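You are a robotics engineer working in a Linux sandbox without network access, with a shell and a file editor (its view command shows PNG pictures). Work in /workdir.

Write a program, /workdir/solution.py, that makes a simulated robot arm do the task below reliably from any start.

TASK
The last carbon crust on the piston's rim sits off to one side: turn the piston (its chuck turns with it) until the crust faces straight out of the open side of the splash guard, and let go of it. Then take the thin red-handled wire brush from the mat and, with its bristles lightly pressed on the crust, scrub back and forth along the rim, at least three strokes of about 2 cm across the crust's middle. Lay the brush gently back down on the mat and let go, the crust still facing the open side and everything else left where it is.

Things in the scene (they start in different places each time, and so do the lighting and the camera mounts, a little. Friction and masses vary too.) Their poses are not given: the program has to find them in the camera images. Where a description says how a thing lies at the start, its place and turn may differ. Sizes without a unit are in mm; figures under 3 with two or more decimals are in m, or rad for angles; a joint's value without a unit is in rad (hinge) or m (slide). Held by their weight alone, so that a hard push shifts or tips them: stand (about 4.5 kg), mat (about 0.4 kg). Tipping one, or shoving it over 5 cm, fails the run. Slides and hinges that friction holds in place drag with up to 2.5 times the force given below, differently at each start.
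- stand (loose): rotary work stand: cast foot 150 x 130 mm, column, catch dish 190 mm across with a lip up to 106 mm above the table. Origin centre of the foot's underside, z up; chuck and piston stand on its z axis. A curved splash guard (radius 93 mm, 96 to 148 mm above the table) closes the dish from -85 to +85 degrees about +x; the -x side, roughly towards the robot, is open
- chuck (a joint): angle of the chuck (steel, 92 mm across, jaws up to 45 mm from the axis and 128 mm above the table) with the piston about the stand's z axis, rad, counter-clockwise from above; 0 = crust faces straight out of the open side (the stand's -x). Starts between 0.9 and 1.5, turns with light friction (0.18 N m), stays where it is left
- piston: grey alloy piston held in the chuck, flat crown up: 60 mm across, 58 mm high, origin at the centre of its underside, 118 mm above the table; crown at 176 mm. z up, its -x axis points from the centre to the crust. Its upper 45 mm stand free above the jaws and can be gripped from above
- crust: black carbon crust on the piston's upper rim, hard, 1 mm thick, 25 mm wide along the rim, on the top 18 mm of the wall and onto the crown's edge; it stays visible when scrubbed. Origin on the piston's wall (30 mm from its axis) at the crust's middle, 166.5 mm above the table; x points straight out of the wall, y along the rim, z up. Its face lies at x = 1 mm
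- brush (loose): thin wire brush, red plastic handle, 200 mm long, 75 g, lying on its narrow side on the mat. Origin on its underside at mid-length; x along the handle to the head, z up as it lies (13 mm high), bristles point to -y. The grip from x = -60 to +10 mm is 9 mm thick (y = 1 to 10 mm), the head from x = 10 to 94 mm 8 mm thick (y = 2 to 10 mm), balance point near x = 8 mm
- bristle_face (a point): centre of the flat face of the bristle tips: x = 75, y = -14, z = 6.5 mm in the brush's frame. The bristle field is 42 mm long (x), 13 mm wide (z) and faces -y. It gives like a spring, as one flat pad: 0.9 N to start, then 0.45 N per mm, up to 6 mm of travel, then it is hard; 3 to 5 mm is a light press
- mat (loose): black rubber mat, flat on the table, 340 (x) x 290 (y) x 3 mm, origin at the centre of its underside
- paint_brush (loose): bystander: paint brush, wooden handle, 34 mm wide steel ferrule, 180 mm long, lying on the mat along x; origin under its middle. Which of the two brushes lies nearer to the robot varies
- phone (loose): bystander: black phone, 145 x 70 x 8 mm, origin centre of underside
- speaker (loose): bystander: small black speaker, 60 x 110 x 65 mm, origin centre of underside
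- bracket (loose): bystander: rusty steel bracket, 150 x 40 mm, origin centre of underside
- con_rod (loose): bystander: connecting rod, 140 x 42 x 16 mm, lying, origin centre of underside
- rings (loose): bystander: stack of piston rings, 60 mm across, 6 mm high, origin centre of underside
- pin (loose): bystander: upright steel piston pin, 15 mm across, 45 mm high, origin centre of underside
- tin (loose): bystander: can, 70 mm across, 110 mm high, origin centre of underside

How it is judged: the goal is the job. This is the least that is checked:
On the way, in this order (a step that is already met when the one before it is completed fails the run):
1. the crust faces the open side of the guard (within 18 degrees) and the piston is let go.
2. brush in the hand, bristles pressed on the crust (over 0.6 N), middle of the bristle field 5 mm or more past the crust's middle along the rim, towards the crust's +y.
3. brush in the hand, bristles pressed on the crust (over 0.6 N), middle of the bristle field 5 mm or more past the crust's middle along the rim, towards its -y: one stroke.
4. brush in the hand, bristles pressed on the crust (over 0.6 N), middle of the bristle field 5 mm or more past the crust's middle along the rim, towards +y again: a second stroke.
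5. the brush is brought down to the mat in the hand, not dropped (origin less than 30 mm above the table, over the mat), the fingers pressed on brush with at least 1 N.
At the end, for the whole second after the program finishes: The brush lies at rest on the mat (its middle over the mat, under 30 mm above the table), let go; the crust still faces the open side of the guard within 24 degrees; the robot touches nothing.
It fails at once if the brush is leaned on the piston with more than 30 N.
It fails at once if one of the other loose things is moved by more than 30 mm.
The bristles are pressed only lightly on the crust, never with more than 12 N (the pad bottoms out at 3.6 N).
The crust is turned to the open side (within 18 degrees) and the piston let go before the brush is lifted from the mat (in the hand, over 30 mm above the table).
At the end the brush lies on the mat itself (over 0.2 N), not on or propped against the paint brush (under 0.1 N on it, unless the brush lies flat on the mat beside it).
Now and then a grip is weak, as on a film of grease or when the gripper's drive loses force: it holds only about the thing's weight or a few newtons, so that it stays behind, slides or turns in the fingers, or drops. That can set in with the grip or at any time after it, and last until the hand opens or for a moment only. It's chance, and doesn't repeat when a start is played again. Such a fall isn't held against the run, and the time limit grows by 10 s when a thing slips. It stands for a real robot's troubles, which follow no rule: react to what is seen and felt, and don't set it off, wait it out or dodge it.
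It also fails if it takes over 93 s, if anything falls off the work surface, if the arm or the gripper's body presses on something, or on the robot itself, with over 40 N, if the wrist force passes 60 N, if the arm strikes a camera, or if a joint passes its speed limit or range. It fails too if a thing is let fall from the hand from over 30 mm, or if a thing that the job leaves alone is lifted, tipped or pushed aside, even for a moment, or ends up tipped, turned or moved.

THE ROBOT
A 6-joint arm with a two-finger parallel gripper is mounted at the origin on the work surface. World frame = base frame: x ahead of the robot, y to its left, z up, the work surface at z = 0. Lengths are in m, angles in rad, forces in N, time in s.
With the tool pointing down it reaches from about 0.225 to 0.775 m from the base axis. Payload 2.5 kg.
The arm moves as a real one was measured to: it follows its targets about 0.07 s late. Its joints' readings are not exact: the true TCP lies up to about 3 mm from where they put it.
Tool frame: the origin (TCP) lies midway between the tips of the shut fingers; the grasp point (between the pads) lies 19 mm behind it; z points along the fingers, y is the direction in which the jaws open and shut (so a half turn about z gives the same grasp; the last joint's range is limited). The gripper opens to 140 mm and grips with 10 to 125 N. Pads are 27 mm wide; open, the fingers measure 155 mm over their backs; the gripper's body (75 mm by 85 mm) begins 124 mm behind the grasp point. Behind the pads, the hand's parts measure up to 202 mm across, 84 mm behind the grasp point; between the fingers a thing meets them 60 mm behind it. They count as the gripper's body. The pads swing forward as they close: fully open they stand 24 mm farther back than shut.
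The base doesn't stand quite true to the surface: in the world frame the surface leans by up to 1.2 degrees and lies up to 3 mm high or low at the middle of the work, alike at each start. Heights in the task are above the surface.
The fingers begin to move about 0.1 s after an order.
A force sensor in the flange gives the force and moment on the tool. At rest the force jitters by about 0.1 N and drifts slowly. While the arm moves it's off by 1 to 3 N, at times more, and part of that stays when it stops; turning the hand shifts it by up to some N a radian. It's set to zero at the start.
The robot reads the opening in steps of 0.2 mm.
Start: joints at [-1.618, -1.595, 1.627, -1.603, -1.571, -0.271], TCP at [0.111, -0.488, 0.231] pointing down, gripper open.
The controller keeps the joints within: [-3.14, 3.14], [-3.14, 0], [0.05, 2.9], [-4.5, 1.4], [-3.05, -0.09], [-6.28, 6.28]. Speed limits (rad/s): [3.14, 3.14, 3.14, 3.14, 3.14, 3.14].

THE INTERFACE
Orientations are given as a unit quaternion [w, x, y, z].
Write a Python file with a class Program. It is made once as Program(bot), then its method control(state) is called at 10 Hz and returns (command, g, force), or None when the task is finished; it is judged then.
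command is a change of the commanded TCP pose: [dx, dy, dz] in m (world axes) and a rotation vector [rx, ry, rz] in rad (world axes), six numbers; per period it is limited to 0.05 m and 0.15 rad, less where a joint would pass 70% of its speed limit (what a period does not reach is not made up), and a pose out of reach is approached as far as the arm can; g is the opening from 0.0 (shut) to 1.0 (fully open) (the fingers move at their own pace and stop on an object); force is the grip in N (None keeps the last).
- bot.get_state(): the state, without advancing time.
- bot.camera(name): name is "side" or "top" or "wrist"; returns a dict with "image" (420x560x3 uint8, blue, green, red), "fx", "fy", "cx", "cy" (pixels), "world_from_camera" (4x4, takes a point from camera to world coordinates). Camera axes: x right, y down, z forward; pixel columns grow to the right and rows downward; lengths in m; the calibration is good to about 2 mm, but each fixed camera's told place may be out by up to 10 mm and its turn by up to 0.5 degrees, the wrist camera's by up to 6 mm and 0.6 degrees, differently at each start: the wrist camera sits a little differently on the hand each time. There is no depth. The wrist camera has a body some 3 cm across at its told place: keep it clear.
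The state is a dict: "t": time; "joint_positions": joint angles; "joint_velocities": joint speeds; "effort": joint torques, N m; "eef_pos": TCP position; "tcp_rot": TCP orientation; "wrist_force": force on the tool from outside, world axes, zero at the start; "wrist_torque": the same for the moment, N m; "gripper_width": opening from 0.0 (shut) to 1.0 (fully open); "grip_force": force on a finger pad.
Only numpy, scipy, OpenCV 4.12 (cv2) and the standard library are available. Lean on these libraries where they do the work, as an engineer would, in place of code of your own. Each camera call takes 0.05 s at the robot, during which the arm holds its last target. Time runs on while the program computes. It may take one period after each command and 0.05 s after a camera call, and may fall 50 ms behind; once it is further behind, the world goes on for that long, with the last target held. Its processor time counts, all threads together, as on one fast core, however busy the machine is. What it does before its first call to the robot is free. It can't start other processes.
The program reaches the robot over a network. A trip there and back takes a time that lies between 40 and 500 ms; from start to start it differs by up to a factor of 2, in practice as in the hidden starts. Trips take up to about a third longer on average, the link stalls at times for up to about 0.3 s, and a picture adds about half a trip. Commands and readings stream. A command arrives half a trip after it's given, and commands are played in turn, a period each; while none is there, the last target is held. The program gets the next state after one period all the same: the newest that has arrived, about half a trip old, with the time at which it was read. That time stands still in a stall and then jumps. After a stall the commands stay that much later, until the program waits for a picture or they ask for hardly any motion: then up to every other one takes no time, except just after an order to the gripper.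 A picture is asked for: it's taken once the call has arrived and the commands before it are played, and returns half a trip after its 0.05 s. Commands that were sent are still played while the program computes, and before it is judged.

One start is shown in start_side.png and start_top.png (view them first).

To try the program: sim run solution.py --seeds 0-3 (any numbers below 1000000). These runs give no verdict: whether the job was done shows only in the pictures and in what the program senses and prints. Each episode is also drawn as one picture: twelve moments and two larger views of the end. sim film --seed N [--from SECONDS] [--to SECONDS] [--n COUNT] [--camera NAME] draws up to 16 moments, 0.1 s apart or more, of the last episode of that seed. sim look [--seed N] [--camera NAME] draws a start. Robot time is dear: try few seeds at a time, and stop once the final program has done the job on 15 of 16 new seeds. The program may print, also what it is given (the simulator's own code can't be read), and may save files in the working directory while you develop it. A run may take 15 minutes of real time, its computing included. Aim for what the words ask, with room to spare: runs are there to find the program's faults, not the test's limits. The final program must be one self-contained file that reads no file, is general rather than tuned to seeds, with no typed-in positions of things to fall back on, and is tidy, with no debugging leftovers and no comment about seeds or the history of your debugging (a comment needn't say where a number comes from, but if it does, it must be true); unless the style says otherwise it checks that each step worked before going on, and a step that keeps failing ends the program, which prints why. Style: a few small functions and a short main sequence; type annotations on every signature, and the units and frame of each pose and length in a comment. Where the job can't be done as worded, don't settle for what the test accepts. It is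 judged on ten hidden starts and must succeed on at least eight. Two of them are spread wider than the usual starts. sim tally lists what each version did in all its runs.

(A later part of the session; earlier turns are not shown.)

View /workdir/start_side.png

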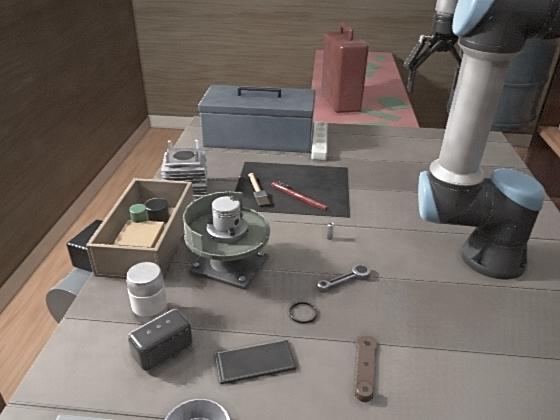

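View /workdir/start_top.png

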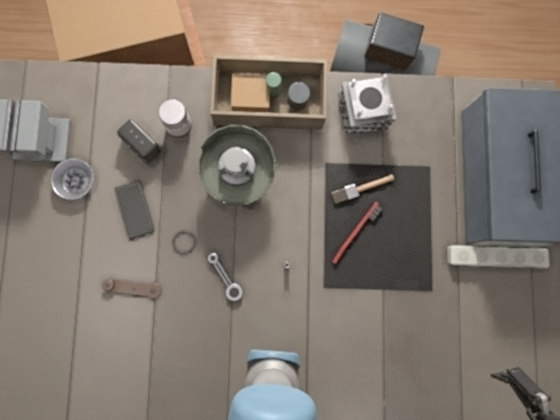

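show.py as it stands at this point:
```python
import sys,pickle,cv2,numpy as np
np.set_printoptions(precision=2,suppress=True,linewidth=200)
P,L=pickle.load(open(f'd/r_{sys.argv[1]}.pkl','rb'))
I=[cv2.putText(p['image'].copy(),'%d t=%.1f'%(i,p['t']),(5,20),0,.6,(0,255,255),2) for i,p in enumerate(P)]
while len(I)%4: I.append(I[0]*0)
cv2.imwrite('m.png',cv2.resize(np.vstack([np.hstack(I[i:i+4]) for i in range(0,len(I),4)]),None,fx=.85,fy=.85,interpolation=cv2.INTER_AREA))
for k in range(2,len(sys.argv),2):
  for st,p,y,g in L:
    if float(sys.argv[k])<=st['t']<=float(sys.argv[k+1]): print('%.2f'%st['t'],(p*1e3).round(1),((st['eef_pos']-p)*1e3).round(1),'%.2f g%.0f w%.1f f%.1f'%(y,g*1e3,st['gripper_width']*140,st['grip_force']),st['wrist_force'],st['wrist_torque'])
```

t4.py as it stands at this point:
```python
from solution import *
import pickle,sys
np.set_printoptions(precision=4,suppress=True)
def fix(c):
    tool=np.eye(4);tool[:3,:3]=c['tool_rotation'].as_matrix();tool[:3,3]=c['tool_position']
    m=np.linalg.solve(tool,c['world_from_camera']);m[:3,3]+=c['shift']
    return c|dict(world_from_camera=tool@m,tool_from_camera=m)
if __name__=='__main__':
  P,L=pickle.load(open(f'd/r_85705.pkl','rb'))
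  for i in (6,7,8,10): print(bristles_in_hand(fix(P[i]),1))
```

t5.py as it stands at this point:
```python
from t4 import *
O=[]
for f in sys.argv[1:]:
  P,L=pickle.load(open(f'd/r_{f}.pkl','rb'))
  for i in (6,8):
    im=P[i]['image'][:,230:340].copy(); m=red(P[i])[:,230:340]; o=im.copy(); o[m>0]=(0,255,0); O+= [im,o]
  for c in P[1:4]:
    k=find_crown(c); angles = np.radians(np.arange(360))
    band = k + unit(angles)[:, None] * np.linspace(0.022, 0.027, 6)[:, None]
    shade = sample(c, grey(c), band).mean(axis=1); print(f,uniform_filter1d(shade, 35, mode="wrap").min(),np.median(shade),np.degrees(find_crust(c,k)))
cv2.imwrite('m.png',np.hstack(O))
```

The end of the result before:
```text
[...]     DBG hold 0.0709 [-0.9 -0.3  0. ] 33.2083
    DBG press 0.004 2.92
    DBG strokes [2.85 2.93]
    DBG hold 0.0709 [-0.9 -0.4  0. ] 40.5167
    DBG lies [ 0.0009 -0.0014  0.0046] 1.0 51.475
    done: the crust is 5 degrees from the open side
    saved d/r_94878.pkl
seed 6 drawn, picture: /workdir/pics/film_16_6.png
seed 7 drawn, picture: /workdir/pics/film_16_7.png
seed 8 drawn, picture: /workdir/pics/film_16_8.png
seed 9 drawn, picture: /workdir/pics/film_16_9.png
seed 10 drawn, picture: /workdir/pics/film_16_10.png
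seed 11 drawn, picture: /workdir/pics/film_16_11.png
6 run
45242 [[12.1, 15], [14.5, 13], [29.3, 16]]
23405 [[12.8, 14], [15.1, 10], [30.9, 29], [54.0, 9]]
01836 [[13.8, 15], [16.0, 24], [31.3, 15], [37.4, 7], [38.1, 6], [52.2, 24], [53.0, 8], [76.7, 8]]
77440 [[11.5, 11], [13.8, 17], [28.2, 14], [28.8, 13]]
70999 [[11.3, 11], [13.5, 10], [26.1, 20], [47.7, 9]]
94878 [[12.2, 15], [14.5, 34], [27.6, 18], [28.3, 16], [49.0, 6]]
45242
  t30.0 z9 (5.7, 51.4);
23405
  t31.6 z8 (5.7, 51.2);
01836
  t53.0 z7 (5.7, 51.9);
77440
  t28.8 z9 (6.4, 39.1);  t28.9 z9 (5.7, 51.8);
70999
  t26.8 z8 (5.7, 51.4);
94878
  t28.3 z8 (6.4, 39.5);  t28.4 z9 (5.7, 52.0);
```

```bash
cd /workdir; python3 show.py 94878 14.2 16.8; python3 show.py 45242 50.5 55.5 | cut -c1-120; python3 show.py 01836; cat > t5.py <<'E'
from t4 import *
O=[]
for f in sys.argv[1:]:
  P,L=pickle.load(open(f'd/r_{f}.pkl','rb'))
  R=[]
  for c in P[1:3]:
    a=lab(c)[...,1]; o=c['image'].copy(); o[green(c)]=(0,255,0); R+=[o,cv2.applyColorMap(np.clip(128+a*10,0,255).astype(np.uint8),cv2.COLORMAP_JET)]
    print(find_dish(c),find_crown(c))
  O.append(np.hstack(R))
cv2.imwrite('m2.png',cv2.resize(np.vstack(O),None,fx=.8,fy=.8))
E
python3 t5.py 01836 94878
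```

View /workdir/m.png

View /workdir/m2.png

```text
14.22 [569.6  96.2 154.3] [-0.  0. -0.] 0.63 g0 w84.9 f0.0 [2.61 2.42 1.24] [ 0.01 -0.01 -0.01]
14.32 [569.6  96.2 154.3] [-0.  0. -0.] 0.63 g0 w84.9 f0.0 [2.56 2.46 1.16] [ 0.01 -0.    0.  ]
14.43 [569.6  96.2 154.3] [0. 0. 0.] 0.63 g0 w82.6 f0.0 [2.51 2.45 1.04] [ 0.01 -0.01 -0.01]
14.53 [569.6  96.2 154.3] [-0.1  0.2 -0. ] 0.63 g0 w58.8 f18.5 [-13.07  18.    27.65] [4.33 4.58 0.02]
14.62 [569.6  96.2 154.3] [-0.2  0.4  0.5] 0.61 g0 w57.2 f51.0 [-2.88  3.98  9.19] [ 0.97  1.96 -0.01]
14.72 [569.6  96.2 154.3] [-0.2  0.4  0.5] 0.55 g0 w57.2 f51.0 [-2.7   4.12  9.4 ] [ 0.97  1.95 -0.01]
14.81 [569.6  96.2 154.3] [-0.2  0.4  0.5] 0.46 g0 w57.2 f51.0 [-2.76  4.08  9.25] [ 0.96  1.94 -0.01]
14.92 [569.6  96.2 154.3] [-0.2  0.4  0.5] 0.35 g0 w57.2 f51.0 [-2.62  4.55  9.64] [0.91 1.94 0.37]
15.02 [569.6  96.2 154.3] [-0.2  0.4  0.5] 0.22 g0 w57.2 f50.9 [-2.92  4.13  9.06] [0.91 1.94 0.39]
15.11 [569.6  96.2 154.3] [-0.2  0.4  0.5] 0.08 g0 w57.2 f50.9 [-2.52  3.27  9.06] [0.96 1.95 0.39]
15.11 [569.6  96.2 154.3] [-0.2  0.4  0.5] -0.05 g0 w57.2 f50.9 [-2.52  3.27  9.06] [0.96 1.95 0.39]
15.31 [569.6  96.2 154.3] [-0.2  0.4  0.5] -0.17 g0 w57.2 f50.9 [-2.44  2.1   9.22] [1.13 1.93 0.41]
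15.40 [569.6  96.2 154.3] [-0.2  0.4  0.5] -0.26 g0 w57.2 f50.8 [-2.95  1.48  9.4 ] [1.21 1.91 0.42]
15.51 [569.6  96.2 154.3] [-0.2  0.4  0.5] -0.31 g0 w57.2 f50.8 [-3.32  0.41  8.59] [1.31 1.85 0.43]
15.62 [569.6  96.2 154.3] [-0.1  0.4  0.5] -0.33 g0 w57.2 f50.8 [-2.65  0.13  8.98] [1.44 1.72 0.42]
15.71 [569.6  96.2 154.3] [-0.1  0.4  0.5] -0.33 g0 w57.2 f50.8 [-3.58 -1.21  9.29] [1.54 1.58 0.41]
15.82 [569.6  96.2 154.3] [-0.1  0.4  0.5] -0.33 g0 w57.2 f50.7 [-4.05 -1.25  7.71] [1.65 1.44 0.42]
15.93 [569.6  96.2 154.3] [-0.1  0.5  0.5] -0.33 g0 w57.2 f50.7 [-4.08 -1.25  7.72] [1.72 1.31 0.41]
16.02 [569.6  96.2 154.3] [-0.   0.5  0.5] -0.33 g0 w57.2 f50.7 [-4.24 -1.05  7.73] [1.74 1.28 0.4 ]
16.12 [569.6  96.2 154.3] [-0.   0.5  0.5] -0.33 g0 w57.2 f50.7 [-4.25 -1.07  7.45] [1.73 1.28 0.41]
16.23 [569.6  96.2 154.3] [-0.   0.5  0.5] -0.33 g85 w57.2 f50.7 [-4.27 -1.08  7.33] [1.74 1.28 0.4 ]
16.32 [569.6  96.2 154.3] [-0.   0.5  0.5] -0.33 g85 w57.2 f50.7 [-4.39 -0.92  7.49] [1.73 1.28 0.41]
16.41 [569.6  96.2 154.3] [-0.   0.5  0.5] -0.33 g85 w57.2 f50.7 [-4.25 -1.06  7.77] [1.73 1.28 0.41]
16.51 [569.6  96.2 154.3] [-0.   0.5  0.5] -0.33 g85 w57.2 f50.7 [-4.47 -1.29  7.66] [1.73 1.28 0.41]
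16.60 [569.6  96.2 154.3] [-0.2  0.2  0.2] -0.33 g85 w63.1 f0.0 [ 2.87 -0.6   0.32] [-0.18 -0.13  0.01]
16.73 [569.6  96.2 158.3] [-0.  0. -4.] -0.33 g85 w84.9 f0.0 [1.91 0.34 0.58] [ 0.01 -0.    0.01]
50.54 [ 567.8 -293.7   21.7] [ 0. -0. 23.] -1.60 g0 w5.7 f51.3 [1.   0.05 0.18] [ 0.01 -0.03 -0.01]
50.66 [ 567.8 -293.7   21.7] [-0.   0.  14.7] -1.60 g0 w5.7 f51.3 [ 0.36 -0.82  0.16] [ 0.   -0.01  0.01]
50.76 [ 567.8 -293.7   21.7] [-0.1  0.1  8.2] -1.60 g0 w5.7 f51.3 [ 0.55 -0.23 -0.44] [ 0.01 -0.03 -0.01]
50.86 [ 567.8 -293.7   21.7] [-0.1  0.1  3.2] -1.60 g0 w5.7 f51.3 [ 0.89 -1.22 -0.63] [-0.03 -0.05  0.01]
50.96 [ 567.8 -293.7   21.7] [-0.1  0.1  0.5] -1.60 g0 w5.7 f51.3 [ 0.24 -0.82 -0.8 ] [-0.02 -0.04  0.02]
51.04 [ 567.8 -293.7   21.7] [-0.1  0.1 -0.1] -1.60 g0 w5.7 f51.3 [ 0.62 -0.31 -0.95] [-0.01 -0.04 -0.01]
51.16 [ 567.8 -293.7   21.7] [-0.   0.  -0.1] -1.60 g0 w5.7 f51.3 [ 0.66 -0.13 -0.99] [-0.01 -0.04 -0.01]
51.24 [ 567.8 -293.7   21.7] [-0.   0.  -0.1] -1.60 g0 w5.7 f51.3 [ 0.63 -0.28 -1.19] [-0.01 -0.04 -0.01]
51.36 [ 567.8 -293.7   21.3] [-0.   0.   0.4] -1.60 g0 w5.7 f51.3 [ 0.65 -0.12 -0.92] [-0.   -0.03 -0.  ]
51.46 [ 567.8 -293.7   20.9] [-0.   0.   0.8] -1.60 g0 w5.7 f51.3 [ 0.45 -0.33 -0.82] [-0.01 -0.03 -0.01]
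51.56 [ 567.8 -293.7   20.4] [-0.   0.   1.2] -1.60 g0 w5.7 f51.3 [ 0.4  -0.17 -1.01] [-0.01 -0.04 -0.01]
51.66 [ 567.8 -293.7   20.1] [-0.   0.   1.3] -1.60 g0 w5.7 f51.3 [ 0.5  -0.26 -0.87] [-0.   -0.04  0.  ]
51.76 [ 567.8 -293.7   19.7] [-0.   0.   1.3] -1.60 g0 w5.7 f51.3 [ 0.6  -0.32 -0.66] [ 0.   -0.03 -0.  ]
51.85 [ 567.8 -293.7   19.3] [-0.   0.   1.3] -1.60 g0 w5.7 f51.3 [ 0.63 -0.16 -0.6 ] [-0.   -0.02 -0.01]
51.95 [ 567.8 -293.7   18.9] [-0.   0.   1.3] -1.60 g0 w5.7 f51.3 [ 0.25 -0.07 -0.47] [ 0.   -0.02 -0.  ]
52.06 [ 567.8 -293.7   18.6] [-0.   0.   1.3] -1.60 g0 w5.7 f51.3 [ 0.33 -0.01 -0.46] [-0.   -0.02 -0.  ]
52.16 [ 567.8 -293.7   18.1] [-0.   0.   1.3] -1.60 g0 w5.7 f51.3 [ 1.08 -0.25 -0.75] [-0.01 -0.05 -0.01]
52.26 [ 567.8 -293.7   17.7] [-0.   0.   1.3] -1.60 g0 w5.7 f51.3 [ 1.18 -0.13 -0.57] [-0.   -0.05 -0.02]
52.35 [ 567.8 -293.7   17.4] [-0.   0.   1.3] -1.60 g0 w5.7 f51.3 [ 0.8  -0.54 -0.52] [-0.01 -0.03  0.  ]
52.45 [ 567.8 -293.7   17. ] [-0.   0.   1.3] -1.60 g0 w5.7 f51.3 [ 0.77 -0.75 -0.4 ] [-0.02 -0.02 -0.  ]
52.56 [ 567.8 -293.7   16.6] [-0.   0.   1.3] -1.60 g0 w5.7 f51.3 [ 0.78 -0.51 -0.42] [-0.01 -0.03  0.  ]
52.64 [ 567.8 -293.7   16.2] [-0.   0.   1.3] -1.60 g0 w5.7 f51.3 [ 0.65 -0.43 -0.22] [-0.   -0.02 -0.  ]
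52.76 [ 567.8 -293.7   15.8] [-0.   0.   1.3] -1.60 g0 w5.7 f51.3 [ 0.49 -0.2  -0.67] [-0.   -0.03 -0.01]
52.86 [ 567.8 -293.7   15.4] [-0.   0.   1.3] -1.60 g0 w5.7 f51.3 [ 0.24 -0.24 -0.46] [ 0.01 -0.02 -0.01]
52.96 [ 567.8 -293.7   15. ] [-0.   0.   1.3] -1.60 g0 w5.7 f51.3 [ 0.18  0.04 -0.43] [ 0.01 -0.02 -0.01]
53.03 [ 567.8 -293.7   14.7] [-0.   0.   1.3] -1.60 g0 w5.7 f51.3 [ 0.36 -0.07 -0.55] [ 0.01 -0.01  0.  ]
53.15 [ 567.8 -293.7   14.3] [-0.   0.   1.3] -1.60 g0 w5.7 f51.3 [ 0.14  0.05 -0.83] [-0.   -0.03 -0.01]
53.26 [ 567.8 -293.7   13.9] [-0.   0.   1.3] -1.60 g0 w5.7 f51.3 [ 0.91 -0.18 -0.38] [ 0.   -0.03 -0.01]
53.36 [ 567.8 -293.7   13.5] [-0.   0.   1.3] -1.60 g0 w5.7 f51.3 [ 0.94 -0.19 -0.04] [ 0.01 -0.02 -0.02]
53.46 [ 567.8 -293.7   13.1] [-0.   0.   1.3] -1.60 g0 w5.7 f51.3 [ 0.94 -0.11  0.2 ] [ 0.02 -0.02 -0.02]
53.56 [ 567.8 -293.7   12.7] [-0.   0.   1.3] -1.60 g0 w5.7 f51.3 [ 0.78 -0.07  0.62] [ 0.03 -0.   -0.01]
53.66 [ 567.8 -293.7   12.3] [-0.   0.   1.3] -1.60 g0 w5.7 f51.3 [ 0.7  -0.32  0.74] [ 0.02  0.   -0.  ]
53.76 [ 567.8 -293.7   11.9] [-0.   0.   1.3] -1.60 g0 w5.7 f51.3 [ 0.48 -0.54  0.92] [0.02 0.01 0.01]
53.84 [ 567.8 -293.7   11.6] [-0.   0.   1.3] -1.60 g0 w5.7 f51.3 [ 0.41 -0.56  0.33] [ 0.01 -0.01  0.  ]
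53.94 [ 567.8 -293.7   11.2] [-0.   0.   1.3] -1.60 g0 w5.7 f51.3 [ 0.77 -0.17  0.23] [ 0.01 -0.02 -0.01]
54.06 [ 567.8 -293.7   10.8] [-0.   0.   1.3] -1.60 g0 w5.7 f51.3 [ 0.73 -0.03 -0.05] [ 0.02 -0.02 -0.02]
54.13 [ 567.8 -293.7   10.5] [-0.   0.   1.3] -1.60 g0 w5.7 f51.3 [ 1.    0.25 -0.09] [ 0.03 -0.02 -0.02]
54.26 [ 567.8 -293.7   10. ] [-0.   0.   1.3] -1.60 g0 w5.7 f51.3 [ 0.63  0.01 -0.4 ] [ 0.01 -0.02 -0.02]
54.36 [ 567.8 -293.7    9.6] [-0.   0.   1.3] -1.60 g0 w5.7 f51.3 [ 0.52 -0.06 -0.55] [ 0.   -0.02 -0.  ]
54.46 [ 567.8 -293.7    9.2] [-0.   0.   1.3] -1.60 g0 w5.7 f51.3 [ 0.43 -0.3  -0.03] [ 0.01 -0.01  0.  ]
54.56 [ 567.8 -293.7    8.9] [-0.   0.   1.3] -1.60 g0 w5.7 f51.3 [ 0.24 -0.21 -0.29] [ 0.   -0.01 -0.01]
54.66 [ 567.8 -293.7    8.7] [-0.  0.  1.] -1.60 g0 w5.7 f51.3 [ 0.45 -0.23 -0.26] [ 0.   -0.02 -0.01]
54.74 [ 567.8 -293.7    8.7] [-0.   0.   0.7] -1.60 g0 w5.7 f51.3 [ 0.84 -0.63 -0.22] [-0.   -0.03  0.  ]
54.85 [ 567.8 -293.7    9. ] [-0.  0.  0.] -1.60 g0 w5.7 f51.7 [ 0.32 -0.6   2.54] [0.18 0.18 0.01]
54.96 [ 567.8 -293.7    9. ] [-0.  0. -0.] -1.60 g30 w5.7 f51.8 [-1.41  0.48  4.89] [0.48 0.65 0.  ]
55.05 [ 567.8 -293.7    9. ] [ 0.  0. -0.] -1.60 g30 w5.7 f51.8 [-1.41  0.4   4.65] [ 0.49  0.68 -0.  ]
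55.16 [ 567.8 -293.7    9. ] [-0.  0.  0.] -1.60 g30 w5.7 f51.5 [ 0.03 -0.56  1.13] [ 0.16  0.24 -0.  ]
55.26 [ 567.8 -293.7    9. ] [-0.  0.  0.] -1.60 g30 w7.9 f17.6 [ 0.78 -1.12 -0.26] [-0.02 -0.03  0.01]
55.36 [ 567.8 -293.7    9. ] [-0.  0. -0.] -1.60 g30 w29.3 f0.0 [ 0.89 -1.1   0.11] [-0.02 -0.03  0.02]
55.45 [ 567.8 -293.7   13.2] [-0.   0.  -4.2] -1.60 g30 w30.0 f0.0 [ 0.79 -1.12  0.2 ] [-0.02 -0.03  0.02]
[0.596 0.132 0.106] [0.5967 0.1283 0.176 ]
[0.596 0.12  0.106] [0.6018 0.1326 0.176 ]
[0.568 0.104 0.106] [0.5667 0.1008 0.176 ]
[0.576 0.084 0.106] [0.5726 0.0916 0.176 ]
```

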